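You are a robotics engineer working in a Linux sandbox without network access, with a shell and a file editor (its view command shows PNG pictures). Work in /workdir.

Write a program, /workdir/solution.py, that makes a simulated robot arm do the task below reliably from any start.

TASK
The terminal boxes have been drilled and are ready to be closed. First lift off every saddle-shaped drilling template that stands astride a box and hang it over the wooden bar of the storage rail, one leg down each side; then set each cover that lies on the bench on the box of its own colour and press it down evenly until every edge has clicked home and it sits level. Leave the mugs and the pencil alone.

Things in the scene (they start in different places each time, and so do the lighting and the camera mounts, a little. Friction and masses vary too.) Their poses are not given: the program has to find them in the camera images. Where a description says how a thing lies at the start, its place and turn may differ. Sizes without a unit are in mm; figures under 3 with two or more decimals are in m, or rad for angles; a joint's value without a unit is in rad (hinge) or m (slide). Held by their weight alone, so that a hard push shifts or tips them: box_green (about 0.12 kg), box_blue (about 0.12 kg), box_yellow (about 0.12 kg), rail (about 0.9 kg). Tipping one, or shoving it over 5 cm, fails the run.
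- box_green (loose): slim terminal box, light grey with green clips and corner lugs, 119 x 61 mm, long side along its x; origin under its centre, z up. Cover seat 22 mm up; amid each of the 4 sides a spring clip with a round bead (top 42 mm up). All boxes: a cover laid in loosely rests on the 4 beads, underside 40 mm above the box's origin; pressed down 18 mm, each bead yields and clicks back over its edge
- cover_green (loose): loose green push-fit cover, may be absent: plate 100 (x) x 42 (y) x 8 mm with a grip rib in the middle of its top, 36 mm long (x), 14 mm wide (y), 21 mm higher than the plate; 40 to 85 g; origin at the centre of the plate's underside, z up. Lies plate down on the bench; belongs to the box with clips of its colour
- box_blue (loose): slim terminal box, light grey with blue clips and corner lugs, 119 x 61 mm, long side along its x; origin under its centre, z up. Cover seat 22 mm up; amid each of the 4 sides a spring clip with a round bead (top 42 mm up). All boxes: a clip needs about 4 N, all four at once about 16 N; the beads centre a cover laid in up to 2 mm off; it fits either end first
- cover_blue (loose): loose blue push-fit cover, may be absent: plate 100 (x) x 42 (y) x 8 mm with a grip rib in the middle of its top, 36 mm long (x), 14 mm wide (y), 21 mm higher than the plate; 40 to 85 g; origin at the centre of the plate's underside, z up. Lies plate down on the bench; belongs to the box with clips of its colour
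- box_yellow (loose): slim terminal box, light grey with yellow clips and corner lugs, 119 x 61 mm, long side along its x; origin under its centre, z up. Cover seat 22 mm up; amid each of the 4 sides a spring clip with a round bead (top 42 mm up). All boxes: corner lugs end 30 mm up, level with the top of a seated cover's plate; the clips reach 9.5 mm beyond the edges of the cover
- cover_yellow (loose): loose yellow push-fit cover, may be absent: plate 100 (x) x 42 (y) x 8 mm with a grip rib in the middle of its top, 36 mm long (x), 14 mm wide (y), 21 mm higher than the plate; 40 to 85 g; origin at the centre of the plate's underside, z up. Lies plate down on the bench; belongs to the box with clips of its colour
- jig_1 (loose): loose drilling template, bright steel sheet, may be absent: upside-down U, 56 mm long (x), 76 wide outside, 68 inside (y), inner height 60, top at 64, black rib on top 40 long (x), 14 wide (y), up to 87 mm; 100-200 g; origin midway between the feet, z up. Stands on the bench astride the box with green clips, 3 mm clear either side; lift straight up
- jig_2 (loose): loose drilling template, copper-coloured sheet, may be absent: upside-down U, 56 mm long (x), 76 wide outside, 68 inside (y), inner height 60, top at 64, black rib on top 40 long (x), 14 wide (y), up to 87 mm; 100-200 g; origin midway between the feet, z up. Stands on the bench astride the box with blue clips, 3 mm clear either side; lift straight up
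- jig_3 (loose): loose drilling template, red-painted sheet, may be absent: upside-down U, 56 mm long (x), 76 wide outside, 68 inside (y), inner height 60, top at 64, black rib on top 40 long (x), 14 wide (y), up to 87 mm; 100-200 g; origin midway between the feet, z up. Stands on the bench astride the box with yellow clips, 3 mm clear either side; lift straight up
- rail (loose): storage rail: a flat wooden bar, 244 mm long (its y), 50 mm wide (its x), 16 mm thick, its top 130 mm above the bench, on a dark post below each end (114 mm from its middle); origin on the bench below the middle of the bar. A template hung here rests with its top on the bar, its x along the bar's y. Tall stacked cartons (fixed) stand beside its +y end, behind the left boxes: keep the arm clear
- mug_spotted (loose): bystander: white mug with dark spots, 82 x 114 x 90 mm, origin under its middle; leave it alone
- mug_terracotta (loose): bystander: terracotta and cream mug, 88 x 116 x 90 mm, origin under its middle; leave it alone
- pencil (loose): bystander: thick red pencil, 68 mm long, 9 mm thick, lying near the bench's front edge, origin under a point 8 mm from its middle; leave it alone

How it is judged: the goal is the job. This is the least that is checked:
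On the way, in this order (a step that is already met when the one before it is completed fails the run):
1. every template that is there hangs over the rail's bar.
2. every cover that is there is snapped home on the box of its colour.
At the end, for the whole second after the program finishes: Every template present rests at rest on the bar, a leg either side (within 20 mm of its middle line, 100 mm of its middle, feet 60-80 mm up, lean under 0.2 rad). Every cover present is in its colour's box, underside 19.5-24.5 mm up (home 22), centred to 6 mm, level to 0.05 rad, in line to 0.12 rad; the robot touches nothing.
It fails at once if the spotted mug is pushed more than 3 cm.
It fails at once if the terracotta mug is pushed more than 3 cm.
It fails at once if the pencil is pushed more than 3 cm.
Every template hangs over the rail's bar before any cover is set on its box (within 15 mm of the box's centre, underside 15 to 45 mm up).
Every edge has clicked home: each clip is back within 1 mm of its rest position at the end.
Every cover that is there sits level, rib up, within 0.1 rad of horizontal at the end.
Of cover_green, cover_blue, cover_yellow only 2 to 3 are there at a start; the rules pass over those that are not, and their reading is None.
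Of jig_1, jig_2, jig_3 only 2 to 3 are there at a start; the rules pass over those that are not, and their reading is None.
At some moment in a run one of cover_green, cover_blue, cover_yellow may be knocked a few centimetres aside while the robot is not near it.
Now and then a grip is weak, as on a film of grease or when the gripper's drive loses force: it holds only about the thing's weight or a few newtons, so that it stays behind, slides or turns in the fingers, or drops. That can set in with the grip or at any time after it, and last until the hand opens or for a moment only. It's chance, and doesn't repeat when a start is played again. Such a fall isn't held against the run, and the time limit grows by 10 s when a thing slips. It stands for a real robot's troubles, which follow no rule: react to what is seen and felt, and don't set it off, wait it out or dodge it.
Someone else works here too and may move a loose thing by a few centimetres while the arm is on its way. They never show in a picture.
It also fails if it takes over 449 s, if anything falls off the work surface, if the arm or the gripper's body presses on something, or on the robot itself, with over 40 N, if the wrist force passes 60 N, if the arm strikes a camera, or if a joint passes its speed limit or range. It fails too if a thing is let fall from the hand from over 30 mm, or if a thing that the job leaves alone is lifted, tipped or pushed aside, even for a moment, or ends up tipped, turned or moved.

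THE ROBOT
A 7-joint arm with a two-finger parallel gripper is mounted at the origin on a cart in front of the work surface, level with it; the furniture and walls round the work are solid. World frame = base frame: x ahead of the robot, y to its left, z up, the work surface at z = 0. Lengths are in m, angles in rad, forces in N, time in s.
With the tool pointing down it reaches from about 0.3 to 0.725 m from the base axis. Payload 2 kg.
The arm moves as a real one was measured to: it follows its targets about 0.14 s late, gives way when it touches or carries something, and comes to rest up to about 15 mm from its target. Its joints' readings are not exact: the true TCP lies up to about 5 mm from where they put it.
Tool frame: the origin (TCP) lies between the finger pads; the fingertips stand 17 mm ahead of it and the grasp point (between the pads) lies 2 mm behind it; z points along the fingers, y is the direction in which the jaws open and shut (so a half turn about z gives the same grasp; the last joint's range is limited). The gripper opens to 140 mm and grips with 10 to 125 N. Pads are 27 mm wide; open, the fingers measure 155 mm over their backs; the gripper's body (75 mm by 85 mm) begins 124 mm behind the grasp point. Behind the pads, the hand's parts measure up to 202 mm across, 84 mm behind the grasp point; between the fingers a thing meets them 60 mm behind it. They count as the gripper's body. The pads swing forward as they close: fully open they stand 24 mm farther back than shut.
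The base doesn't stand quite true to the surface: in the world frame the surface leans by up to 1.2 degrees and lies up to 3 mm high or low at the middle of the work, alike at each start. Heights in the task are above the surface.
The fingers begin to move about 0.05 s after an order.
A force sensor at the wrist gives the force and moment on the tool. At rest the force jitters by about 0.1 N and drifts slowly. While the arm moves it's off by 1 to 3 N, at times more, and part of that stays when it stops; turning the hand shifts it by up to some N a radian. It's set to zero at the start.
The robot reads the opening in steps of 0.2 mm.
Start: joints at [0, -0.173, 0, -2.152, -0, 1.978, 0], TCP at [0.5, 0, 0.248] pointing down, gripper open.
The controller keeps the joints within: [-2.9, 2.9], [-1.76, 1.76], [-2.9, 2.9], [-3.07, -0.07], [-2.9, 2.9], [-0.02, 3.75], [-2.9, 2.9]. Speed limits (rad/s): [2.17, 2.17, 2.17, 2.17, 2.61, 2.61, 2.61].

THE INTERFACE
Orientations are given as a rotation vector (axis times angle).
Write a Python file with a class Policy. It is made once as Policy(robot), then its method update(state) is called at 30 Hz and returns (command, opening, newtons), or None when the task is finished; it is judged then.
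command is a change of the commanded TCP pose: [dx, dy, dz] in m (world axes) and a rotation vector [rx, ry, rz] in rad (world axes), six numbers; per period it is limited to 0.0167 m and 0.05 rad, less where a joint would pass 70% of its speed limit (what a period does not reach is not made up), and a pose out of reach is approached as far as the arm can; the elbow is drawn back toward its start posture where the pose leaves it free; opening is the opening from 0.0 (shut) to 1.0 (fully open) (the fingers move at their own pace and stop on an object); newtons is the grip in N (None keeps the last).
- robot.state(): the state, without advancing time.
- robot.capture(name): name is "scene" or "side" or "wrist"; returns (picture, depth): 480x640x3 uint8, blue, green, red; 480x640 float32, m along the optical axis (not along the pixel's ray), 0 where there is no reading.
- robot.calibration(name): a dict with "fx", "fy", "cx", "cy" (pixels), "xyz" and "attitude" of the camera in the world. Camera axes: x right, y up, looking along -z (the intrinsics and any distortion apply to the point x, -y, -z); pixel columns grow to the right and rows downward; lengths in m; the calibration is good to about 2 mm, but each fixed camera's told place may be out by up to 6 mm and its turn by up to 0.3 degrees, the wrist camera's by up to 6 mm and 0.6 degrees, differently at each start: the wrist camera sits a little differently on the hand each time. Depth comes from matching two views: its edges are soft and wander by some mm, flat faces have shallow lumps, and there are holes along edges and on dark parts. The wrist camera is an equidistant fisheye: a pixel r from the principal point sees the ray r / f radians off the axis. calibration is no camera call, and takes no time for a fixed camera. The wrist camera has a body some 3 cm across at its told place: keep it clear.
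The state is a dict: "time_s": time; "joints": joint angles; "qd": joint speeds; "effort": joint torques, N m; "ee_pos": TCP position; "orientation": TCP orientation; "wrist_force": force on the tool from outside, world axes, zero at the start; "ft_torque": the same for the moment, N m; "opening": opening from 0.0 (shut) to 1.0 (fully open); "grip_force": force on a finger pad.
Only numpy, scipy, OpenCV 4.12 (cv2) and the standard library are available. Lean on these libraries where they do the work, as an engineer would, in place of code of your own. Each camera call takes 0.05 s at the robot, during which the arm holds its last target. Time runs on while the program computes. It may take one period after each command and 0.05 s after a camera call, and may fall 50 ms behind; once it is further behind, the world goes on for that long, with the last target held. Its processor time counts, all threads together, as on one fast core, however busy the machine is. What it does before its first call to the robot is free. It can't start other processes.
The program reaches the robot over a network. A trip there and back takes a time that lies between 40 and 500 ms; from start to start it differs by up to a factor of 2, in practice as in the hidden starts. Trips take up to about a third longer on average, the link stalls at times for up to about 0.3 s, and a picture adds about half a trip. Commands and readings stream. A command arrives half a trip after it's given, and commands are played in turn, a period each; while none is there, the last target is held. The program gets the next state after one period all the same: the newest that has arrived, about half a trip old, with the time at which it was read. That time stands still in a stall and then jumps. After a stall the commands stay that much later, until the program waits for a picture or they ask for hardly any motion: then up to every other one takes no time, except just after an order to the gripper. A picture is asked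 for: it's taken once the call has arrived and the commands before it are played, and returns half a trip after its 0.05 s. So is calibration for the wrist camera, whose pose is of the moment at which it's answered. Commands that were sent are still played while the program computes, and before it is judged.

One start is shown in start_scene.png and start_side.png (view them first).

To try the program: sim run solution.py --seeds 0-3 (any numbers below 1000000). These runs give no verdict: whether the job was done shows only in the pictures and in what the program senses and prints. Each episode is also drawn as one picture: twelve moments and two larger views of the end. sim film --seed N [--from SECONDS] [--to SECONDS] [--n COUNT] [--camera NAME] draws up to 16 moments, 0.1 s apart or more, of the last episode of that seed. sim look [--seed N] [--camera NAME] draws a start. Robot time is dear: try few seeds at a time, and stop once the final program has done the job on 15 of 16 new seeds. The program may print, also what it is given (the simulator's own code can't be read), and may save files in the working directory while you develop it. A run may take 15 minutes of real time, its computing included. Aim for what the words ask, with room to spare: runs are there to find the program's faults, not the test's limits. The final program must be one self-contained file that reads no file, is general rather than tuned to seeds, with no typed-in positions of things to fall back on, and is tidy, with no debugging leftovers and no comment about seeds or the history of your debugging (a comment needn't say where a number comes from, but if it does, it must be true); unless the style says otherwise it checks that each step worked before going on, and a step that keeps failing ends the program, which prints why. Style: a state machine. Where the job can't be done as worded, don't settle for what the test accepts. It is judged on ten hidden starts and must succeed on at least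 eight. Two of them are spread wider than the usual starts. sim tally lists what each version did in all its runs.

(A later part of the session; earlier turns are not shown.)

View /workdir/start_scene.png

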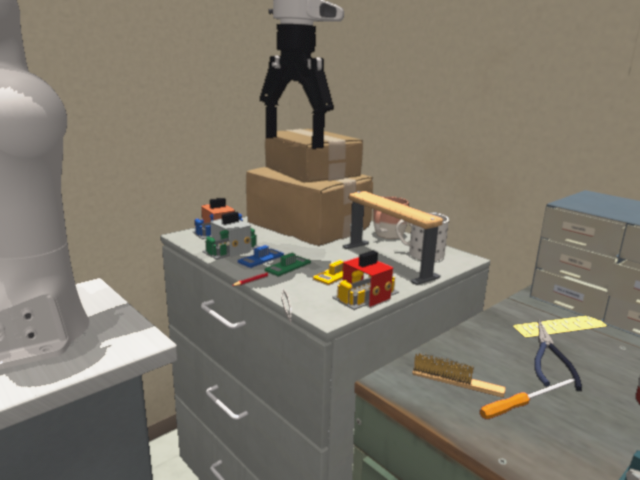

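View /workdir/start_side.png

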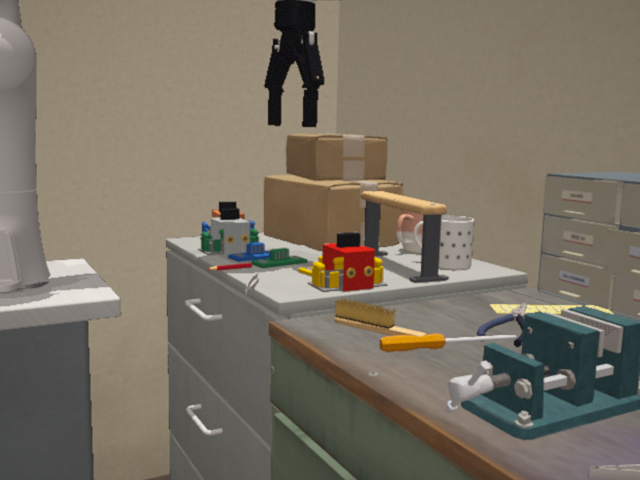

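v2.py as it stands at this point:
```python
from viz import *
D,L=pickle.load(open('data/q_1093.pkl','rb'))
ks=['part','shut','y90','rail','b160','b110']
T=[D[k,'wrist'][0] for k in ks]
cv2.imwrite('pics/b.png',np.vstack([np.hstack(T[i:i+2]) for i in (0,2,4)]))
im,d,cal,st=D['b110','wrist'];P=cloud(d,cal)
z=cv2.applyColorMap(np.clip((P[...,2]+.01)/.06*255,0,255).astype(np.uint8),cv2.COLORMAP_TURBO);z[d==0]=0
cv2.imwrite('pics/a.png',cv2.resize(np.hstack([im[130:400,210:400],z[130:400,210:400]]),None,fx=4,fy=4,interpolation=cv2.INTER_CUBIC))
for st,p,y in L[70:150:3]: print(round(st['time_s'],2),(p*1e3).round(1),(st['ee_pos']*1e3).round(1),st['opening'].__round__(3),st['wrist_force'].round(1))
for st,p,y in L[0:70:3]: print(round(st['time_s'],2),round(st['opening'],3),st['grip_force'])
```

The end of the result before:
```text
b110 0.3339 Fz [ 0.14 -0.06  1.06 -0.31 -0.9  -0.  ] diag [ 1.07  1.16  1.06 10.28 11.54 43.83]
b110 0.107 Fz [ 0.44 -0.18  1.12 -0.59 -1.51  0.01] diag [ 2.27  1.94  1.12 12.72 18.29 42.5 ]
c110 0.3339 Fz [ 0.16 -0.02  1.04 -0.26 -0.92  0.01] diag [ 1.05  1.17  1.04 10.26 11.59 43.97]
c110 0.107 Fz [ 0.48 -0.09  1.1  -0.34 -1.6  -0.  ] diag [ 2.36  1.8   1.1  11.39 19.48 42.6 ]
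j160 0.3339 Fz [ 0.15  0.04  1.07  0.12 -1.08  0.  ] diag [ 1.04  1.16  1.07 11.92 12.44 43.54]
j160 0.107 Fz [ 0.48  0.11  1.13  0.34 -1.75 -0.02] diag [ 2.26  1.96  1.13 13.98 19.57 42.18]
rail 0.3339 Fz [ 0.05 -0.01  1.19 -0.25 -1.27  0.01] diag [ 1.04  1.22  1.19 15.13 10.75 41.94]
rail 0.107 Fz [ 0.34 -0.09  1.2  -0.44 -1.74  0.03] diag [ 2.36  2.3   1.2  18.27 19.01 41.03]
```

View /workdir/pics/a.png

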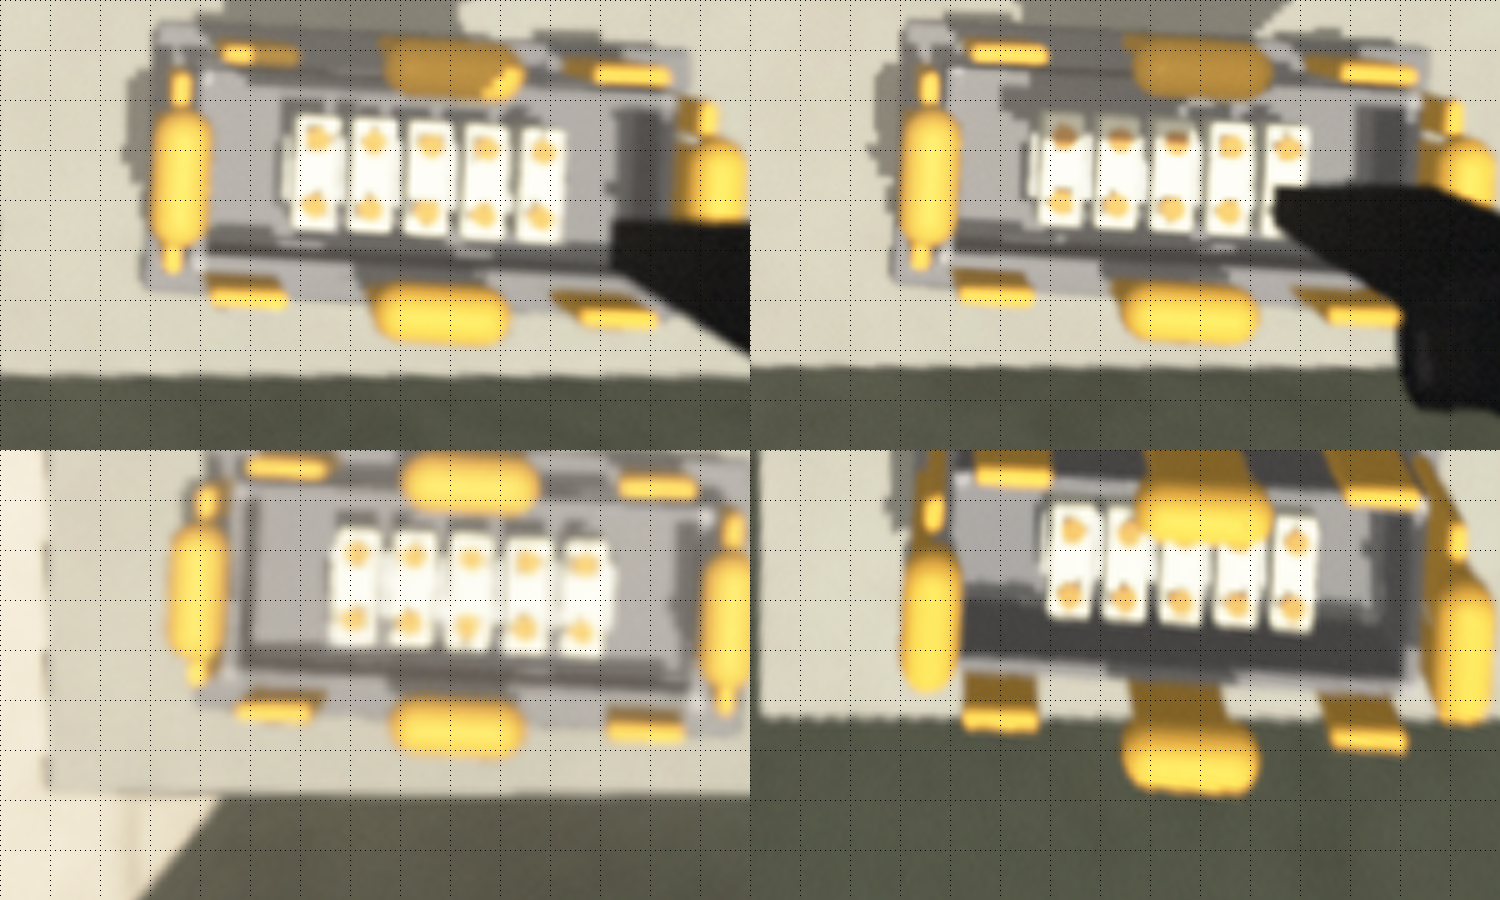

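```bash
cd /workdir; cat > solution.py <<'E'
"""Hang the drilling templates on the rail, then snap every cover on to its box.

All things are found with the wrist camera. Poses are 4x4 matrices. The bench frame has
its z = 0 on the work surface; the hand frame is the tool frame with z turned to point up.
"""
from collections import Counter, deque, namedtuple
from enum import Enum, auto

import cv2
import numpy as np
from scipy.ndimage import map_coordinates
from scipy.optimize import least_squares, minimize
from scipy.spatial.transform import Rotation

RATE = 30
TIME_LIMIT = 440.0
MAX_FAILURES = 5

# Gripper
FULL_OPENING = 0.140
TIP = 0.017                 # fingertips below the TCP, jaws nearly shut
PAD_WIDTH = 0.027
PAD_THICKNESS = 0.0075
LOOK_OPENING = 0.060
GRIP_FORCE = 60.0

# Things
COLOURS = ("green", "blue", "yellow")
RIB_WIDTH = 0.014
SEAT = 0.022                # underside of a cover that is home
LOOSE = 0.040               # underside of a cover that rests on the beads
BEAD_HEIGHT, BEAD_RADIUS, BEAD_HALF_AXIS = 0.036, 0.006, 0.008
END_BEAD, SIDE_BEAD = 0.0535, 0.0245
LUG_TOP = 0.030
BAR_TOP = 0.130
HUNG_FEET = 0.070
SLOT_PITCH = 0.070

# A shape is a stack of level faces: (height, tolerance, [(x, y, length, width), ...]).
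Face = namedtuple("Face", "height tolerance patches")
TEMPLATE = (Face(0.064, 0.005, [(0, 0, 0.056, 0.076)]), Face(0.086, 0.006, [(0, 0, 0.040, 0.014)]))
COVER = (Face(0.008, 0.004, [(0, 0, 0.100, 0.042)]), Face(0.028, 0.006, [(0, 0, 0.036, 0.014)]))
BOX = (Face(0.039, 0.006, [(s * END_BEAD, 0, 0.011, 0.026) for s in (-1, 1)]
            + [(0, s * SIDE_BEAD, 0.026, 0.011) for s in (-1, 1)]),)
BAR = (Face(0.129, 0.0035, [(0, 0, 0.244, 0.050)]),)

WORKSPACE = (np.array([0.30, -0.42]), np.array([0.82, 0.42]))
FLIP = np.diag([1.0, -1.0, -1.0, 1.0])
inv = np.linalg.inv


# ---------------------------------------------------------------- geometry

def pose(position=(0, 0, 0), rotvec=(0, 0, 0)):
    matrix = np.eye(4)
    matrix[:3, :3] = Rotation.from_rotvec(rotvec).as_matrix()
    matrix[:3, 3] = position
    return matrix


def flat(x=0.0, y=0.0, z=0.0, yaw=0.0):
    return pose((x, y, z), (0, 0, yaw))


def yaw_of(matrix):
    return np.arctan2(matrix[1, 0], matrix[0, 0])


def facing(matrix, yaw):
    """The pose or its half turn, whichever points nearer to the yaw."""
    return matrix if np.cos(yaw_of(matrix) - yaw) >= 0 else matrix @ flat(yaw=np.pi)


def at_height(matrix, z):
    return flat(matrix[0, 3], matrix[1, 3], z, yaw_of(matrix))


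def apart(a, b):
    return np.linalg.norm(a[:2, 3] - b[:2, 3])


def transform(matrix, points):
    return points @ matrix[:3, :3].T + matrix[:3, 3]


def difference(a, b):
    """Shift and turn, in world axes, that take pose b to pose a."""
    turn = Rotation.from_matrix(a[:3, :3] @ b[:3, :3].T).as_rotvec()
    return np.r_[a[:3, 3] - b[:3, 3], turn]


def displaced(matrix, change):
    result = pose(matrix[:3, 3] + change[:3], change[3:])
    result[:3, :3] = result[:3, :3] @ matrix[:3, :3]
    return result


def unit(vectors):
    return vectors / np.linalg.norm(vectors, axis=-1, keepdims=True)


def hand_pose(state):
    return pose(state["ee_pos"], state["orientation"]) @ FLIP


# ---------------------------------------------------------------- camera

class Camera:
    """The wrist fisheye and its place on the hand."""

    def __init__(self, calibration, hand):
        self.focal = np.array([calibration["fx"], calibration["fy"]])
        self.centre = np.array([calibration["cx"], calibration["cy"]])
        self.mount = inv(hand) @ pose(calibration["xyz"], calibration["attitude"])
        angles = (np.dstack(np.meshgrid(np.arange(640), np.arange(480))) - self.centre) / self.focal
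        off_axis = np.maximum(np.linalg.norm(angles, axis=2, keepdims=True), 1e-9)
        self.rays = np.dstack([angles * np.tan(off_axis) / off_axis * (1, -1), -np.ones((480, 640))])

    def project(self, points):
        across = points[..., :2] * (1, -1)
        radius = np.maximum(np.linalg.norm(across, axis=-1, keepdims=True), 1e-9)
        return self.centre + self.focal * across * np.arctan2(radius, -points[..., 2:]) / radius

    def calibrate(self, shots):
        """Correct the mount from the fingertips' outlines in (picture, opening) pairs."""
        def corrected(p):
            return pose(p[:3], (0, 0, p[3])) @ self.mount

        def pixels(p, points):
            return self.project(transform(inv(corrected(p)), points))

        outlines = [fingertip_outline(opening) for _, opening in shots]
        images = [-np.sqrt(picture.max(axis=2).astype(np.float32)) for picture, _ in shots]

        def contrast(p):
            return sum(np.sum(sample(image, pixels(p, points - 0.001 * normals))
                              - sample(image, pixels(p, points + 0.001 * normals)))
                       for image, (points, normals) in zip(images, outlines))

        shifts = np.arange(-0.010, 0.0101, 0.001)
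        best = max((np.array([x, y, z, 0.0]) for x in shifts for y in shifts for z in (-0.004, 0, 0.004)),
                   key=contrast)
        points = np.vstack([points for points, _ in outlines])
        for reach in (4, 2.5):
            found = [find_edges(-picture.max(axis=2).astype(np.float32), pixels(best, spots),
                                pixels(best, spots + 0.001 * normals), reach)
                     for (picture, _), (spots, normals) in zip(shots, outlines)]
            edges, across, strength = (np.concatenate(column) for column in zip(*found))
            good = strength > 8
            best, misfit = fit_edges(lambda p: pixels(p, points[good]), best, edges[good], across[good],
                                     (0.02, 0.02, 0.02, 0.02))
        if good.mean() < 0.5 or misfit > 0.7:
            return False
        self.mount = corrected(best)
        return True


def fingertip_outline(opening):
    """Points on the fingertips' silhouette and their outward normals, in the hand frame."""
    link, pivot = 0.100, 0.005
    z = -TIP + link - np.sqrt(link ** 2 - (opening / 2 - pivot) ** 2)
    near, rows = -PAD_WIDTH / 2, []
    for side in (-1, 1):
        inner, outer = side * opening / 2, side * (opening / 2 + PAD_THICKNESS)
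        rows += [(near, inner + side * t, z, -1, 0, 0) for t in np.linspace(0.002, 0.0055, 8)]
        rows += [(near + t, inner, z, 0, -side, 0) for t in np.linspace(0.002, 0.016, 8)]
        rows += [(near, outer, z + t, 0, side, 0) for t in np.linspace(0.006, 0.025, 8)]
    rows = np.array(rows)
    return rows[:, :3], rows[:, 3:]


def sample(image, pixels):
    return map_coordinates(image, [pixels[..., 1], pixels[..., 0]], order=1, mode="nearest")


def find_edges(image, pixels, outside, reach):
    """The steepest fall of the image on the way from each pixel towards its outside point."""
    along = unit(outside - pixels)
    steps = np.arange(-reach - 1.0, reach + 1.01, 0.25)
    profile = sample(image, pixels[:, None] + steps[:, None] * along[:, None])
    fall, steps = profile[:, :-8] - profile[:, 8:], steps[4:-4]
    peak = fall.argmax(axis=1)
    weight = np.maximum(fall - 0.6 * fall.max(axis=1, keepdims=True), 1e-6)
    weight *= np.abs(steps - steps[peak, None]) <= 1.5
    offset = (weight * steps).sum(axis=1) / weight.sum(axis=1)
    strength = fall.max(axis=1) * ((peak > 0) & (peak < len(steps) - 1))
    return pixels + offset[:, None] * along, along, strength


def fit_edges(pixels_of, start, edges, along, spread):
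    """Fit a model's outline to edge pixels; returns its parameters and the median misfit."""
    def misfits(p):
        swelling = p[-1]
        return np.r_[np.sum((pixels_of(p[:-1]) - edges) * along, axis=1) + swelling,
                     (p[:-1] - start) / spread * 0.3, swelling]

    fit = least_squares(misfits, np.r_[start, 0.0], loss="soft_l1", f_scale=0.3, x_scale=np.r_[spread, 1.0])
    return fit.x[:-1], np.median(np.abs(fit.fun[:len(edges)]))


class View:
    """One picture from the wrist, with its points and its colour classes."""

    HUES = {"green": (50, 92), "blue": (98, 125), "yellow": (18, 34)}
    CHROMA = {"green": (-0.3, 1, -0.7), "blue": (1, -0.3, -0.7), "yellow": (-1, 0.5, 0.5)}

    def __init__(self, camera, picture, depth, hand):
        self.camera, self.picture, self.hand = camera, picture, hand
        self.eye = hand @ camera.mount
        self.valid = depth > 0
        self.points = (camera.rays * depth[..., None]).astype(np.float32)
        hue, saturation, value = cv2.split(cv2.cvtColor(picture, cv2.COLOR_BGR2HSV))
        self.dark = value < 40
        vivid = (saturation > 70) & ~self.dark
        self.colours = {name: vivid & (hue >= low) & (hue <= high) for name, (low, high) in self.HUES.items()}

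    def chroma(self, colour):
        return self.picture.astype(np.float32) @ np.float32(self.CHROMA[colour])

    def bench(self, expected, band):
        """The bench frame, fitted to the points within the band around the expected one."""
        points = transform(self.eye, self.points[::4, ::4][self.valid[::4, ::4]])
        near = np.linalg.norm(points[:, :2] - self.eye[:2, 3], axis=1) < 0.25
        points = points[near & np.all((points[:, :2] > WORKSPACE[0]) & (points[:, :2] < WORKSPACE[1]), axis=1)]
        height = transform(inv(expected), points)[:, 2]
        points, height = points[np.abs(height) < band], height[np.abs(height) < band]
        if len(points) < 300:
            return expected
        design = np.c_[points[:, :2], np.ones(len(points))]
        misfit = height - np.median(height)
        for limit in (0.006, 0.004, 0.003, 0.002, 0.0015, 0.0015):
            keep = np.abs(misfit) < limit
            plane = np.linalg.lstsq(design[keep], points[keep, 2], rcond=None)[0]
            misfit = points[:, 2] - design @ plane
        return pose((0, 0, plane[2]), (plane[1], -plane[0], 0))


# ---------------------------------------------------------------- finding things

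Match = namedtuple("Match", "pose agreement seen")


def grown(mask, pixels):
    return cv2.dilate(mask.astype(np.uint8), np.ones((2 * pixels + 1,) * 2, np.uint8)) > 0


def face_weights(face, xy, rim=0.005):
    """1 on a face, -1 on a rim round it, else 0."""
    outside = np.min([np.max(np.abs(xy - (x, y)) - (length / 2, width / 2), axis=-1)
                      for x, y, length, width in face.patches], axis=0)
    return np.where(outside < 0, 1.0, np.where(outside < rim, -1.0, 0.0)).astype(np.float32)


def grid(low, high, step):
    return np.dstack(np.meshgrid(np.arange(low[0], high[0], step), np.arange(low[1], high[1], step)))


def radius_of(shape):
    return max(np.hypot(abs(x) + length / 2, abs(y) + width / 2)
               for face in shape for x, y, length, width in face.patches) + 0.008


class Scan:
    """A view expressed in a frame on whose xy plane things are sought."""

    def __init__(self, view, frame):
        self.view = view
        self.eye = inv(frame) @ view.eye
        self.to_camera = inv(self.eye)
        self.points = transform(self.eye.astype(np.float32), view.points)
        self.height = self.points[..., 2]

    def project(self, points):
        return self.view.camera.project(transform(self.to_camera, points))

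    def evidence(self, face, base, colour, xy):
        """On a grid: 1 where the face's height is met, -1 where the ray passes it, 0 if hidden."""
        above = self.height - base - face.height
        hit, miss = np.abs(above) <= face.tolerance, above < -face.tolerance
        if colour:
            for other in COLOURS:
                if other != colour:
                    miss |= hit & self.view.colours[other]
            hit &= self.view.colours[colour]
        labels = (hit.astype(np.float32) - miss) * self.view.valid
        pixels = self.project(np.dstack([xy, np.full(xy.shape[:2], base + face.height)]))
        return cv2.remap(labels, pixels.astype(np.float32), None, cv2.INTER_LINEAR)

    def search(self, shape, base=0.0, colour=None, near=None, within=0.07, count=1):
        """The best placings of a shape, in the whole workspace or near a pose."""
        step, radius = 0.002, radius_of(shape)
        low, high = WORKSPACE if near is None else (near[:2, 3] - within - radius, near[:2, 3] + within + radius)
        xy = grid(low, high, step)
        layers = [self.evidence(face, base, colour, xy) for face in shape]
        half = np.ceil(radius / step) * step
        local = grid((-half, -half), (half + step / 2,) * 2, step)
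        best, best_yaw = np.full(xy.shape[:2], -np.inf, np.float32), np.zeros(xy.shape[:2])
        for yaw in np.linspace(-np.pi / 2, np.pi / 2, int(max(24, 400 * radius)), endpoint=False):
            turned = local @ flat(yaw=yaw)[:2, :2]
            score = sum(cv2.filter2D(layer, -1, face_weights(face, turned), borderType=cv2.BORDER_CONSTANT)
                        for layer, face in zip(layers, shape))
            best_yaw[score > best] = yaw
            best = np.maximum(best, score)
        if near is not None:
            best[np.linalg.norm(xy - near[:2, 3], axis=2) > within] = -np.inf
        matches = []
        for _ in range(count):
            cell = np.unravel_index(best.argmax(), best.shape)
            matches.append(self.refine(shape, flat(*xy[cell], base, best_yaw[cell]), colour))
            best[np.linalg.norm(xy - xy[cell], axis=2) < 0.05] = -np.inf
        return matches

    def refine(self, shape, start, colour=None):
        """Polish a placing and rate it: how well the evidence agrees, how much of the shape is seen."""
        step, half = 0.001, radius_of(shape) + 0.012
        low = start[:2, 3] - half
        xy, local = grid(low, low + 2 * half, step), grid((0.0005 - round(half, 3),) * 2, (half, half), step)
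        parts = []
        for face in shape:
            weights = face_weights(face, local)
            layer = self.evidence(face, start[2, 3], colour, xy)
            parts.append((layer, cv2.GaussianBlur(layer, (0, 0), 1.2), local[weights != 0], weights[weights != 0]))

        def placed(p):
            return start @ flat(p[0] * step, p[1] * step, 0, p[2] * step / half)

        def read(layer, spots, placing):
            return sample(layer, (spots @ placing[:2, :2].T + placing[:2, 3] - low) / step)

        def cost(p):
            placing = placed(p)
            return p @ p - sum(read(smooth, spots, placing) @ weights for _, smooth, spots, weights in parts)

        simplex = np.vstack([np.zeros(3), 2 * np.eye(3)])
        placing = placed(minimize(cost, np.zeros(3), method="Nelder-Mead",
                                  options={"initial_simplex": simplex, "xatol": 0.1, "fatol": 1.0}).x)
        readings = [(read(layer, spots, placing), weights) for layer, _, spots, weights in parts]
        agreement = min(values @ weights / (np.abs(values).sum() + 1.0) for values, weights in readings)
        values, weights = readings[0]
        return Match(placing, agreement, np.maximum(values[weights > 0], 0).mean())

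    def find_all(self, shape, count, **where):
        return [facing(match.pose, 0) for match in self.search(shape, count=count, **where) if is_sound(match)]

    def find(self, shape, **where):
        return next(iter(self.find_all(shape, 1, **where)), None)

    def trace(self, outline_of, start, colour, hidden):
        """Fit a coloured outline to the picture's edges; None if it does not fit."""
        image, hidden = self.view.chroma(colour), grown(hidden | self.view.dark, 3).astype(np.float32)
        placing = start
        for reach in (4, 2.5, 2):
            points, normals = outline_of(transform(inv(placing), self.eye[:3, 3]))
            pixels = self.project(transform(placing, points))
            edges, along, strength = find_edges(
                image, pixels, self.project(transform(placing, points + 0.001 * normals)), reach)
            good = (strength > 8) & (sample(hidden, pixels) == 0)
            if good.sum() < 15:
                return None
            change, misfit = fit_edges(
                lambda p: self.project(transform(start @ flat(p[0], p[1], 0, p[2]), points[good])),
                np.zeros(3), edges[good], along[good], (0.003, 0.003, 0.02))
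            placing = start @ flat(change[0], change[1], 0, change[2])
        return placing if misfit < 0.5 else None

    def trace_box(self, start, colour):
        return self.trace(box_outline, start, colour, self.view.valid & (self.height > LOOSE + 0.008))

    def plate_heights(self, box):
        """Heights of the four quarters of whatever covers a box; NaN where it is hidden."""
        x, y, z = transform(inv(box), self.points[self.view.valid & (self.height < 0.065)]).T
        quarters = [z[(np.abs(x - cx) < 0.009) & (np.abs(y - cy) < 0.006)]
                    for cx in (-0.033, 0.033) for cy in (-0.008, 0.008)]
        return np.array([np.median(z) if len(z) > 15 else np.nan for z in quarters])


def is_sound(match):
    return match.agreement > 0.45 and match.seen > 0.2


def box_outline(eye):
    """Silhouette points and normals of a box's beads and side lugs, seen from the eye."""
    points, normals = [], []

    def clear_of_stem(spot, normal):
        sight = eye - spot
        return sight[:2] @ normal[:2] / sight[2] * BEAD_HEIGHT < 0.0035

    for x, y in ((-END_BEAD, 0), (END_BEAD, 0), (0, -SIDE_BEAD), (0, SIDE_BEAD)):
        centre, axis = np.array([x, y, BEAD_HEIGHT]), np.array([x == 0, y == 0, 0], float)
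        sight = unit(eye - centre)
        across = unit(np.cross(sight, axis))
        ahead = np.cross(across, sight)
        rim = [(t, side * across) for side in (-1, 1) for t in np.linspace(-1, 1, 7)]
        rim += [(end, np.cos(a) * side * across + np.sin(a) * end * ahead)
                for side in (-1, 1) for end in (-1, 1) for a in (0.5, 0.8, 1.0)]
        for t, normal in rim:
            if clear_of_stem(centre, normal):
                points.append(centre + t * BEAD_HALF_AXIS * axis + BEAD_RADIUS * normal)
                normals.append(normal)
    for x in np.outer((-1, 1), np.linspace(0.032, 0.042, 4)).ravel():
        for y in (-SIDE_BEAD, SIDE_BEAD):
            side = np.sign(y - eye[1])
            points.append((x, y + side * 0.0015, LUG_TOP))
            normals.append((0, side, 0))
    return np.array(points), np.array(normals, float)


def cover_outline(eye):
    """Silhouette points and normals of the half of a cover's plate that is nearer the eye."""
    top, (_, _, length, width) = COVER[0].height, COVER[0].patches[0]
    rows = [(-length / 2, y, 0 if eye[0] < -length / 2 else top, -1, 0, 0) for y in np.linspace(-0.018, 0.018, 15)]
    rows += [(x, side * width / 2, 0 if side * eye[1] > width / 2 else top, 0, side, 0)
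             for side in (-1, 1) for x in np.linspace(-0.046, -0.005, 15)]
    rows = np.array(rows)
    return rows[:, :3], rows[:, 3:]


def find_held(view, shape, colour=None):
    """Pose of the thing between the pads in the hand frame, or None. It may have slid or swung."""
    top, (_, _, length, width) = shape[0].height, shape[0].patches[0]
    mask = view.valid & (view.colours[colour] if colour else ~view.dark)
    x, y, z = transform(view.camera.mount, view.points[mask]).T
    keep = ((x > -length / 2 + 0.003) & (x < 0.01) & (np.abs(y) < width / 2 - 0.003) & (z > -0.055) & (z < 0.005)
            & ((x < -0.023) | (np.abs(y) > 0.022)))
    x, z = x[keep], z[keep]
    if len(x) < 100:
        return None
    levels = np.arange(-0.045, -0.012, 0.001)
    _, slope, level = max((np.sum(np.abs(z - slope * x - level) < 0.0012), slope, level)
                          for slope in np.arange(-0.6, 0.61, 0.04) for level in levels)
    for _ in range(2):
        keep = np.abs(z - slope * x - level) < 0.0015
        if keep.sum() < 100:
            return None
        slope, level = np.polyfit(x[keep], z[keep], 1)
    if abs(slope) < 0.04:
        slope, level = 0.0, np.median(z[keep])
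    frame = pose((0, 0, level), (0, -np.arctan(slope), 0)) @ flat(z=-top)
    scan = Scan(view, view.hand @ frame)
    match = scan.refine(shape[:1], np.eye(4), colour)
    if match.agreement < 0.3:
        return None
    traced = scan.trace(cover_outline, match.pose, colour, view.dark) if colour else None
    return frame @ (match.pose if traced is None else traced)


# ---------------------------------------------------------------- arm

class StepFailed(Exception):
    """A step did not work; the state machine withdraws and takes stock."""


class Arm:
    """Motions, as generators of commands. The target leads the wanted pose by a learnt bias,
    which makes up for the joints' friction and for the load."""

    ALL_AXES = np.ones(6)
    BUT_HEIGHT = np.array([1, 1, 0, 1, 1, 1.0])
    DEADBAND_PUSH = np.array([0.0012] * 3 + [0.004] * 3)

    def __init__(self, state, trip):
        self.state = state
        self.wanted = self.target = hand_pose(state)
        self.bias = np.zeros(6)
        self.opening = FULL_OPENING
        self.holding = False
        self.lag = trip * 1.15 + 0.15
        self.history = deque([self.wanted], maxlen=round(self.lag * RATE))
        self.recent = deque(maxlen=6)
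        self.forces = deque(maxlen=3)

    def sense(self, state):
        if not self.recent or state["time_s"] > self.state["time_s"]:
            self.recent.append(hand_pose(state))
            self.forces.append(state["wrist_force"])
        self.state = state

    @property
    def hand(self):
        return self.recent[-1]

    @property
    def force(self):
        return np.mean(self.forces, axis=0)

    @property
    def gap(self):
        return self.state["opening"] * FULL_OPENING

    def tick(self, axes=None):
        """One period; on the given axes the bias is trimmed against the tracking error."""
        if self.holding and self.gap < RIB_WIDTH - 0.005:
            self.holding = False
            raise StepFailed("the thing slipped out of the fingers")
        if axes is not None:
            error = difference(self.history[0], self.hand)
            stuck = np.abs(difference(self.recent[-1], self.recent[0])) < self.DEADBAND_PUSH / 8
            error += stuck * self.DEADBAND_PUSH * np.tanh(3 * error / self.DEADBAND_PUSH)
            self.bias += axes * error * 0.55 / self.lag / RATE
        self.history.append(self.wanted)
        target = displaced(self.wanted, self.bias)
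        command, self.target = difference(target, self.target), target
        yield command, self.opening / FULL_OPENING, GRIP_FORCE

    def wait(self, seconds, axes=None):
        for _ in range(round(seconds * RATE)):
            yield from self.tick(axes)

    def is_still(self):
        change = difference(self.recent[-1], self.recent[0])
        return np.linalg.norm(change[:3]) < 0.0004 and np.linalg.norm(change[3:]) < 0.002

    def come_to_rest(self):
        yield from self.wait(self.lag)
        for _ in range(2 * RATE):
            if self.is_still():
                return
            yield from self.tick()

    def move(self, goal, speed=0.25, axes=None):
        """A smooth straight move. Without trimmed axes the bias fades on the way."""
        start, bias = self.wanted, self.bias.copy()
        change = difference(goal, start)
        distance, angle = np.linalg.norm(change[:3]), np.linalg.norm(change[3:])
        seconds = max(1.57 * distance / speed, 1.57 * angle / 1.2, 2.5 * np.sqrt(distance), 0.1)
        for share in (1 - np.cos(np.linspace(0, np.pi, int(seconds * RATE) + 1)[1:])) / 2:
            self.wanted = displaced(start, share * change)
            if axes is None:
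                self.bias = bias * (1 - share)
            yield from self.tick(axes)

    def settle(self, distance, angle, patience=6.0):
        """Trim until the hand is at the wanted pose; returns whether it got there."""
        yield from self.wait(self.lag, self.ALL_AXES)
        for _ in range(round(patience * RATE)):
            error = difference(self.wanted, self.hand)
            if (np.linalg.norm(error[:2]) < distance and abs(error[2]) < 2 * distance
                    and np.abs(error[3:]).max() < angle):
                return True
            yield from self.tick(self.ALL_AXES)
        return False

    def lower(self, goal, speed, force):
        """Go straight down until the hand is at the goal's height or the force is felt.
        Returns the height that was left."""
        rest, start = self.force[2], self.wanted
        down = -goal[:3, 2] if abs(goal[2, 2]) > 0.999 else np.array([0, 0, -1.0])
        depth, travelled = (goal[:3, 3] - start[:3, 3]) @ down, 0.0
        while travelled < depth + 0.015:
            left = (goal[:3, 3] - self.hand[:3, 3]) @ down
            if self.force[2] - rest > force or left < 0.004 * self.lag:
                break
            travelled += np.clip((depth - travelled) * 2.0, 0.004, speed) / RATE
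            self.wanted = displaced(start, np.r_[down * travelled, 0, 0, 0])
            yield from self.tick(self.BUT_HEIGHT)
        yield from self.wait(self.lag, self.BUT_HEIGHT)
        self.rebase_height()
        return (goal[:3, 3] - self.hand[:3, 3]) @ down

    def rebase_height(self):
        """Count the hand's true height as the wanted one, without moving the target."""
        offset = np.array([0, 0, self.hand[2, 3] - self.wanted[2, 3], 0, 0, 0])
        self.wanted, self.bias = displaced(self.wanted, offset), self.bias - offset
        self.history.extend([self.wanted] * self.history.maxlen)

    def unload(self, seconds=0.6):
        """Take the downward lead off the target."""
        for lead in np.linspace(self.bias[2], 0, round(seconds * RATE)):
            self.bias[2] = lead
            yield from self.tick(self.BUT_HEIGHT)

    def set_jaws(self, opening):
        self.holding, self.opening = False, opening
        yield from self.wait(self.lag)
        for _ in range(RATE):
            if abs(self.gap - opening) < 0.002:
                return
            yield from self.tick()

    def grip(self):
        self.opening = 0.0
        yield from self.wait(self.lag + 0.4)
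        if abs(self.gap - RIB_WIDTH) > 0.003:
            raise StepFailed(f"the jaws stopped at {self.gap * 1000:.0f} mm, not on a rib")
        self.holding = True


# ---------------------------------------------------------------- the job

class State(Enum):
    CALIBRATE = auto()
    INSPECT_RAIL = auto()
    SURVEY = auto()
    PICK_TEMPLATE = auto()
    CARRY_TEMPLATE = auto()
    HANG_TEMPLATE = auto()
    PICK_COVER = auto()
    ALIGN_COVER = auto()
    PRESS_COVER = auto()
    CHECK_COVER = auto()
    WITHDRAW = auto()
    DONE = auto()
    GIVE_UP = auto()


class Policy:
    def __init__(self, robot):
        self.robot = robot
        state = robot.state()
        self.camera = Camera(robot.calibration("wrist"), hand_pose(state))
        self.arm = Arm(state, max(robot.state()["time_s"] - state["time_s"], 0.1))
        self.overview = hand_pose(state)
        self.bench = np.eye(4)
        self.view = self.scan = None
        self.lane = None            # x up to which a load passes the cartons freely
        self.rail, self.hung = None, []
        self.template_count = 0
        self.boxes, self.covers_seen, self.closed = {}, set(), set()
        self.colour = None          # of the cover in work
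        self.thing = None           # where the thing in work lies or lay
        self.held = None            # its pose in the hand
        self.slot = None
        self.failures = Counter()
        self.reason = ""
        self.machine = self.run()

    def update(self, state):
        self.arm.sense(state)
        return next(self.machine, None)

    def run(self):
        state = State.CALIBRATE
        while state not in (State.DONE, State.GIVE_UP):
            self.say(state.name)
            try:
                state = yield from getattr(self, state.name.lower())()
            except StepFailed as failure:
                step = (state, self.colour, len(self.hung))
                self.failures[step] += 1
                self.reason = f"{state.name} failed {self.failures[step]} time(s): {failure}"
                self.say(self.reason)
                state = State.WITHDRAW if self.failures[step] < MAX_FAILURES else State.GIVE_UP
            if self.arm.state["time_s"] > TIME_LIMIT and state is not State.DONE:
                state, self.reason = State.GIVE_UP, "out of time"
        self.say("the job is done" if state is State.DONE else f"giving up: {self.reason}")

    def say(self, text):
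        print(f"{self.arm.state['time_s']:6.1f} s  {text}")

    # ---- helpers; their poses are in the bench frame

    @property
    def here(self):
        return inv(self.bench) @ self.arm.wanted

    def go(self, goal, **how):
        yield from self.arm.move(self.bench @ goal, **how)

    def go_exactly(self, goal, distance, angle):
        yield from self.go(goal, speed=0.04, axes=Arm.ALL_AXES)
        return (yield from self.arm.settle(distance, angle))

    def rise(self, z, speed=0.08):
        if z > self.here[2, 3]:
            yield from self.go(flat(z=z - self.here[2, 3]) @ self.here, speed=speed, axes=Arm.BUT_HEIGHT)

    def travel(self, goal, speed=0.25):
        """Go to the goal at the greater of the two heights, passing the cartons in the lane."""
        here = self.here
        z = max(here[2, 3], goal[2, 3])
        if z > here[2, 3] + 0.005:
            yield from self.go(at_height(here, z), speed=speed)
        if apart(here, goal) > 0.12 and max(here[1, 3], goal[1, 3]) > 0:
            for end in (here, goal):
                if end[0, 3] > self.lane + 0.005:
                    yield from self.go(flat(self.lane, end[1, 3], z, yaw_of(end)), speed=speed)
        if z > goal[2, 3] + 0.005:
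            yield from self.go(at_height(goal, z), speed=speed)
        yield from self.go(goal, speed=speed)

    def look(self, band=0.012):
        yield from self.arm.come_to_rest()
        picture, depth = self.robot.capture("wrist")
        self.arm.sense(self.robot.state())
        self.view = View(self.camera, picture, depth, self.arm.hand)
        self.bench = self.view.bench(self.bench, band)
        self.scan = Scan(self.view, self.bench)

    def look_at_held(self, shape, colour=None):
        held = find_held(self.view, shape, colour)
        if held is None:
            raise StepFailed("the thing is not seen in the hand")
        slid = np.linalg.norm(held[:3, 3] - self.held[:3, 3]) if self.held is not None else 0.0
        self.held = held
        return slid

    def pick(self, shape, opening, colour=None):
        """Take the thing in work by its rib and lift it a little."""
        rib_top, base = shape[1].height + 0.001, self.thing[2, 3]
        grasp = flat(z=shape[0].height + 0.002 + TIP)
        self.arm.opening = LOOK_OPENING
        yield from self.travel(at_height(self.thing, base + max(rib_top + 0.025, 0.075) + TIP))
        for attempt in range(5):
            yield from self.look()
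            found = self.scan.find(shape, base=base, colour=colour, near=self.thing)
            if found is None:
                raise StepFailed("the thing is no longer seen")
            shift, self.thing = apart(found, self.thing), found
            if attempt and shift < 0.003:
                break
            if shift > 0.012:
                yield from self.travel(at_height(found, self.here[2, 3]))
            self.arm.opening = opening
            yield from self.go_exactly(found @ flat(z=rib_top + 0.008 + TIP), 0.002, 0.02)
        else:
            raise StepFailed("the thing does not stay in one place")
        yield from self.go_exactly(self.thing @ flat(z=rib_top + 0.005 + TIP), 0.001, 0.01)
        if (yield from self.arm.lower(self.bench @ self.thing @ grasp, 0.025, 5.0)) > 0.005:
            raise StepFailed("the fingers met something above the rib's foot")
        yield from self.arm.grip()
        self.held = inv(self.arm.hand) @ self.bench @ self.thing
        yield from self.arm.unload(0.3)
        yield from self.rise(self.here[2, 3] + 0.020, speed=0.04)
        yield from self.look()
        if self.look_at_held(shape, colour) > 0.004:
            raise StepFailed("the thing slides in the fingers")

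    def put_back(self):
        """Set the held thing down where it came from."""
        goal = self.thing @ inv(self.held)
        if apart(goal, self.here) > 0.01:
            yield from self.travel(flat(z=self.here[2, 3] - goal[2, 3]) @ goal)
            yield from self.arm.settle(0.001, 0.02)
        yield from self.arm.lower(self.bench @ flat(z=-0.001) @ goal, 0.03, 5.0)

    def free_slot(self):
        """The place along the bar for the next template."""
        taken = np.array([(inv(self.rail) @ template)[0, 3] for template in self.hung])
        places = np.arange(-0.090, 0.0901, 0.001)
        room = np.abs(places[:, None] - taken).min(axis=1, initial=1.0)
        if room.max() < 0.060:
            raise StepFailed("no room is left on the bar")
        preferred = SLOT_PITCH * ((self.template_count - 1) / 2 - len(taken))
        places = places[room >= min(room.max(), 0.066)]
        return places[np.abs(places - preferred).argmin()]

    def find_rail(self):
        match = self.scan.search(BAR, near=self.rail)[0]
        if not is_sound(match._replace(seen=2 * match.seen)):
            raise StepFailed("the rail is not seen")
        self.rail = facing(match.pose, np.pi / 2)

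    # ---- states

    def calibrate(self):
        shots = []
        for opening in (FULL_OPENING, 0.040):
            yield from self.arm.set_jaws(opening)
            yield from self.look(band=0.025)
            shots.append((self.view.picture, self.arm.gap))
        if not self.camera.calibrate(shots):
            raise StepFailed("the fingertips are not made out in the picture")
        x, y, z = self.scan.points[self.view.valid & ~grown(self.view.dark, 8)].T
        tall = (z > 0.10) & (z < 0.14) & (y > 0.05) & (y < WORKSPACE[1][1]) & (x > self.overview[0, 3])
        self.lane = np.percentile(x[tall], 10) - 0.10 if tall.sum() > 50 else self.overview[0, 3]
        return State.SURVEY

    def survey(self):
        """Take stock from above and choose the next piece of work."""
        self.colour = None
        yield from self.travel(self.overview)
        yield from self.arm.set_jaws(FULL_OPENING)
        yield from self.look()
        self.arm.opening = LOOK_OPENING
        standing = self.scan.find_all(TEMPLATE, 3)
        self.template_count = max(self.template_count, len(standing) + len(self.hung))
        covers = {}
        for colour in COLOURS:
            covers[colour] = self.scan.find(COVER, colour=colour)
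            if covers[colour] is not None:
                self.covers_seen.add(colour)
        if standing:
            if self.rail is None:
                self.find_rail()
            self.thing = min(standing, key=lambda template: template[1, 3])
            return State.PICK_TEMPLATE
        if len(self.hung) < self.template_count:
            raise StepFailed("a template is neither on the bench nor on the rail")
        for colour in sorted(self.covers_seen - self.closed):
            self.colour, self.thing = colour, covers[colour]
            self.boxes[colour] = self.scan.find(BOX, colour=colour)
            if self.boxes[colour] is None:
                raise StepFailed(f"the {colour} box is not seen")
            return State.CHECK_COVER if self.thing is None else State.PICK_COVER
        return State.DONE

    def pick_template(self):
        yield from self.pick(TEMPLATE, 0.034)
        return State.CARRY_TEMPLATE

    def stand_off(self, along, z):
        """A hand pose in front of the bar, turned along it."""
        return self.rail @ flat(along, 0.13, z)

    def carry_template(self):
        drop = -self.held[2, 3]
        yield from self.rise(0.100 + drop)
        front = self.stand_off(0.03, BAR_TOP + 0.020 + drop)
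        yield from self.travel(flat(min(front[0, 3], self.lane), front[1, 3], self.here[2, 3], yaw_of(self.here)))
        yield from self.go(front)
        return State.HANG_TEMPLATE

    def hang_template(self):
        for _ in range(3):
            yield from self.look()
            self.look_at_held(TEMPLATE)
            self.find_rail()
            slot = self.rail @ flat(x=self.free_slot())
            above = slot @ flat(z=BAR_TOP + 0.018) @ inv(self.held)
            yield from self.go(flat(z=above[2, 3] - self.here[2, 3]) @ above @ flat(z=self.here[2, 3] - above[2, 3]) if False else above, speed=0.15)
            yield from self.arm.settle(0.003, 0.03)
            yield from self.look()
            self.look_at_held(TEMPLATE)
            match = self.scan.refine(BAR, self.rail)
            self.say(f"bar check {match.agreement:.2f} {match.seen:.2f} {apart(match.pose, self.rail):.4f}")
            if match.agreement > 0.5 and apart(match.pose, self.rail) < 0.006:
                slot = flat(*(match.pose - self.rail)[:2, 3]) @ slot
                yield from self.go_exactly(slot @ flat(z=BAR_TOP + 0.012) @ inv(self.held), 0.002, 0.02)
                hanging = slot @ flat(z=HUNG_FEET - 0.001) @ inv(self.held)
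                if (yield from self.arm.lower(self.bench @ hanging, 0.04, 6.0)) < 0.015:
                    yield from self.arm.set_jaws(0.040)
                    yield from self.rise(BAR_TOP + 0.075)
                    return State.INSPECT_RAIL
                yield from self.rise(above[2, 3])
            yield from self.go(self.stand_off(0.03, above[2, 3]))
        raise StepFailed("the template does not go over the bar")

    def inspect_rail(self):
        self.arm.opening = LOOK_OPENING
        yield from self.go(self.stand_off(0.04, self.overview[2, 3] + 0.02))
        yield from self.look()
        self.find_rail()
        found = self.scan.find_all(TEMPLATE, 3, base=HUNG_FEET, near=self.rail, within=0.11)
        places = [inv(self.rail) @ template for template in found]
        self.hung = [template for template, place in zip(found, places)
                     if abs(place[0, 3]) < 0.097 and abs(place[1, 3]) < 0.015]
        self.say(f"{len(self.hung)} of {self.template_count} templates hang")
        yield from self.go(flat(self.lane, self.here[1, 3], self.here[2, 3]))
        return State.SURVEY

    def pick_cover(self):
        yield from self.pick(COVER, 0.028, self.colour)
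        return State.ALIGN_COVER

    def align_cover(self):
        """Measure box and cover in one picture from beside the box, then again just above it."""
        colour = self.colour
        for _ in range(3):
            box = self.boxes[colour]
            beside = box @ flat(0, -0.06 * np.sign(box[1, 3]), 0.065) @ inv(self.held)
            yield from self.travel(at_height(beside, beside[2, 3]), speed=0.2)
            yield from self.look()
            self.look_at_held(COVER, colour)
            if -self.held[2, 3] > COVER[0].height + TIP + 0.010 or abs(self.held[2, 0]) > 0.1:
                raise StepFailed("the cover has slid in the fingers")
            box = self.scan.find(BOX, colour=colour, near=box)
            if box is None:
                raise StepFailed("the box is not seen")
            self.boxes[colour] = box
            box = self.scan.trace_box(box, colour)
            if box is None:
                continue
            held = self.held
            yield from self.go(box @ flat(z=0.060) @ inv(held), speed=0.1)
            yield from self.go_exactly(box @ flat(z=LOOSE + 0.009) @ inv(held), 0.001, 0.01)
            yield from self.look()
            slid = self.look_at_held(COVER, colour)
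            seen = self.scan.trace_box(box, colour)
            self.say(f"align slid {slid:.4f} {None if seen is None else (difference(seen, box) * 1000).round(1)}")
            if slid < 0.002 and seen is not None and apart(seen, box) < 0.0025:
                self.boxes[colour], self.held = seen, held
                if (yield from self.go_exactly(seen @ flat(z=LOOSE + 0.005) @ inv(held), 0.0005, 0.007)):
                    return State.PRESS_COVER
        raise StepFailed("the cover cannot be lined up with its box")

    def press_cover(self):
        arm, rest = self.arm, self.arm.force.copy()
        home = self.bench @ self.boxes[self.colour] @ flat(z=SEAT) @ inv(self.held)
        down = np.r_[-self.bench[:3, 2], 0, 0, 0]
        for _ in range(12 * RATE):
            push, left = arm.force[2] - rest[2], arm.hand[2, 3] - home[2, 3]
            if push > 34 or (push > 20 and left < 0.002):
                break
            arm.wanted = displaced(arm.wanted, down * 0.010 / RATE)
            yield from arm.tick(Arm.BUT_HEIGHT)
        yield from arm.wait(arm.lag)
        self.say(f"pressed with {arm.force[2] - rest[2]:.0f} N, {(arm.hand[2, 3] - home[2, 3]) * 1000:.1f} mm from home")
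        arm.rebase_height()
        yield from arm.unload()
        yield from arm.set_jaws(RIB_WIDTH + 0.005)
        yield from self.rise(0.10, speed=0.06)
        return State.CHECK_COVER

    def check_cover(self):
        colour = self.colour
        self.arm.opening = LOOK_OPENING
        yield from self.travel(at_height(self.boxes[colour], 0.11))
        yield from self.look()
        box = self.scan.find(BOX, colour=colour, near=self.boxes[colour])
        if box is None:
            raise StepFailed("the box is not seen")
        heights = self.scan.plate_heights(box) - COVER[0].height
        self.say(f"the {colour} cover's underside is {np.round(heights * 1000, 1)} mm up")
        if not np.all(np.abs(heights - SEAT) < 0.002):
            raise StepFailed("the cover is not home")
        self.closed.add(colour)
        return State.SURVEY

    def withdraw(self):
        """After a failure: set down what is held, let go and rise clear."""
        if self.arm.holding:
            yield from self.put_back()
        yield from self.arm.set_jaws(max(self.arm.gap, RIB_WIDTH + 0.006))
        yield from self.rise(self.here[2, 3] + 0.04)
        if self.camera is not None and self.lane is None:
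            return State.CALIBRATE
        if self.rail is not None and len(self.hung) < self.template_count and abs(yaw_of(self.here)) > 0.8:
            yield from self.rise(self.overview[2, 3])
            return State.INSPECT_RAIL
        return State.SURVEY
E
sed -i 's/yield from self.go(flat(z=above\[2, 3\] - self.here.* if False else above, speed=0.15)/yield from self.go(above, speed=0.15)/' solution.py
cat > t1.py <<'E'
import pickle,glob,time,numpy as np
from solution import *
np.set_printoptions(suppress=True,linewidth=200,precision=2)
def S(m): return None if m is None else (np.r_[m[:3,3],yaw_of(m)]*1e3).round(1).tolist()
def M(ms): return [(S(m.pose),round(float(m.agreement),2),round(float(m.seen),2)) for m in ms]
if __name__=='__main__':
  for f in sorted(glob.glob('data/p_*'))+['data/q_1093.pkl']:
    D,_=pickle.load(open(f,'rb'));im,d,cal,st=D[0,'wrist']
    cam=Camera(cal,hand_pose(st));m0=cam.mount;t=time.process_time()
    print(f,cam.calibrate([(im,.14)]),difference(cam.mount,m0)*1e3,time.process_time()-t);t=time.process_time()
    v=View(cam,im,d,hand_pose(st));b=v.bench(np.eye(4),.025);s=Scan(v,b);print(' bench at',transform(b,np.array([.5,0,0]))*1e3,time.process_time()-t)
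    print(' T',M(s.search(TEMPLATE,count=4)));print(' R',M(s.search(BAR,count=2)))
    for c in COLOURS: print(' ',c,M(s.search(COVER,colour=c,count=2)),'\n       ',M(s.search(BOX,colour=c,count=2)))
    print(time.process_time()-t)
  for sh in ([(D['part','wrist'][0],.035)],[(im,.14),(D['part','wrist'][0],.035)]):
    cam=Camera(cal,hand_pose(st));print(cam.calibrate(sh),difference(cam.mount,m0)*1e3)
  for (k,c),(im,d,cal,st) in D.items():
    if c!='wrist':continue
    v=View(cam,im,d,hand_pose(st));b=v.bench(np.eye(4),.025);s=Scan(v,b)
    m=s.search(BOX,colour='yellow')[0];m=m._replace(pose=facing(m.pose,0))
    print(k,round(transform(b,np.array([.5,0,0]))[2]*1e3,1),M([m]),S(s.trace_box(m.pose,'yellow')),M(s.search(COVER,colour='blue')),M(s.search(BAR)) if k in('y90','rail') else '')
E
python3 t1.py
```

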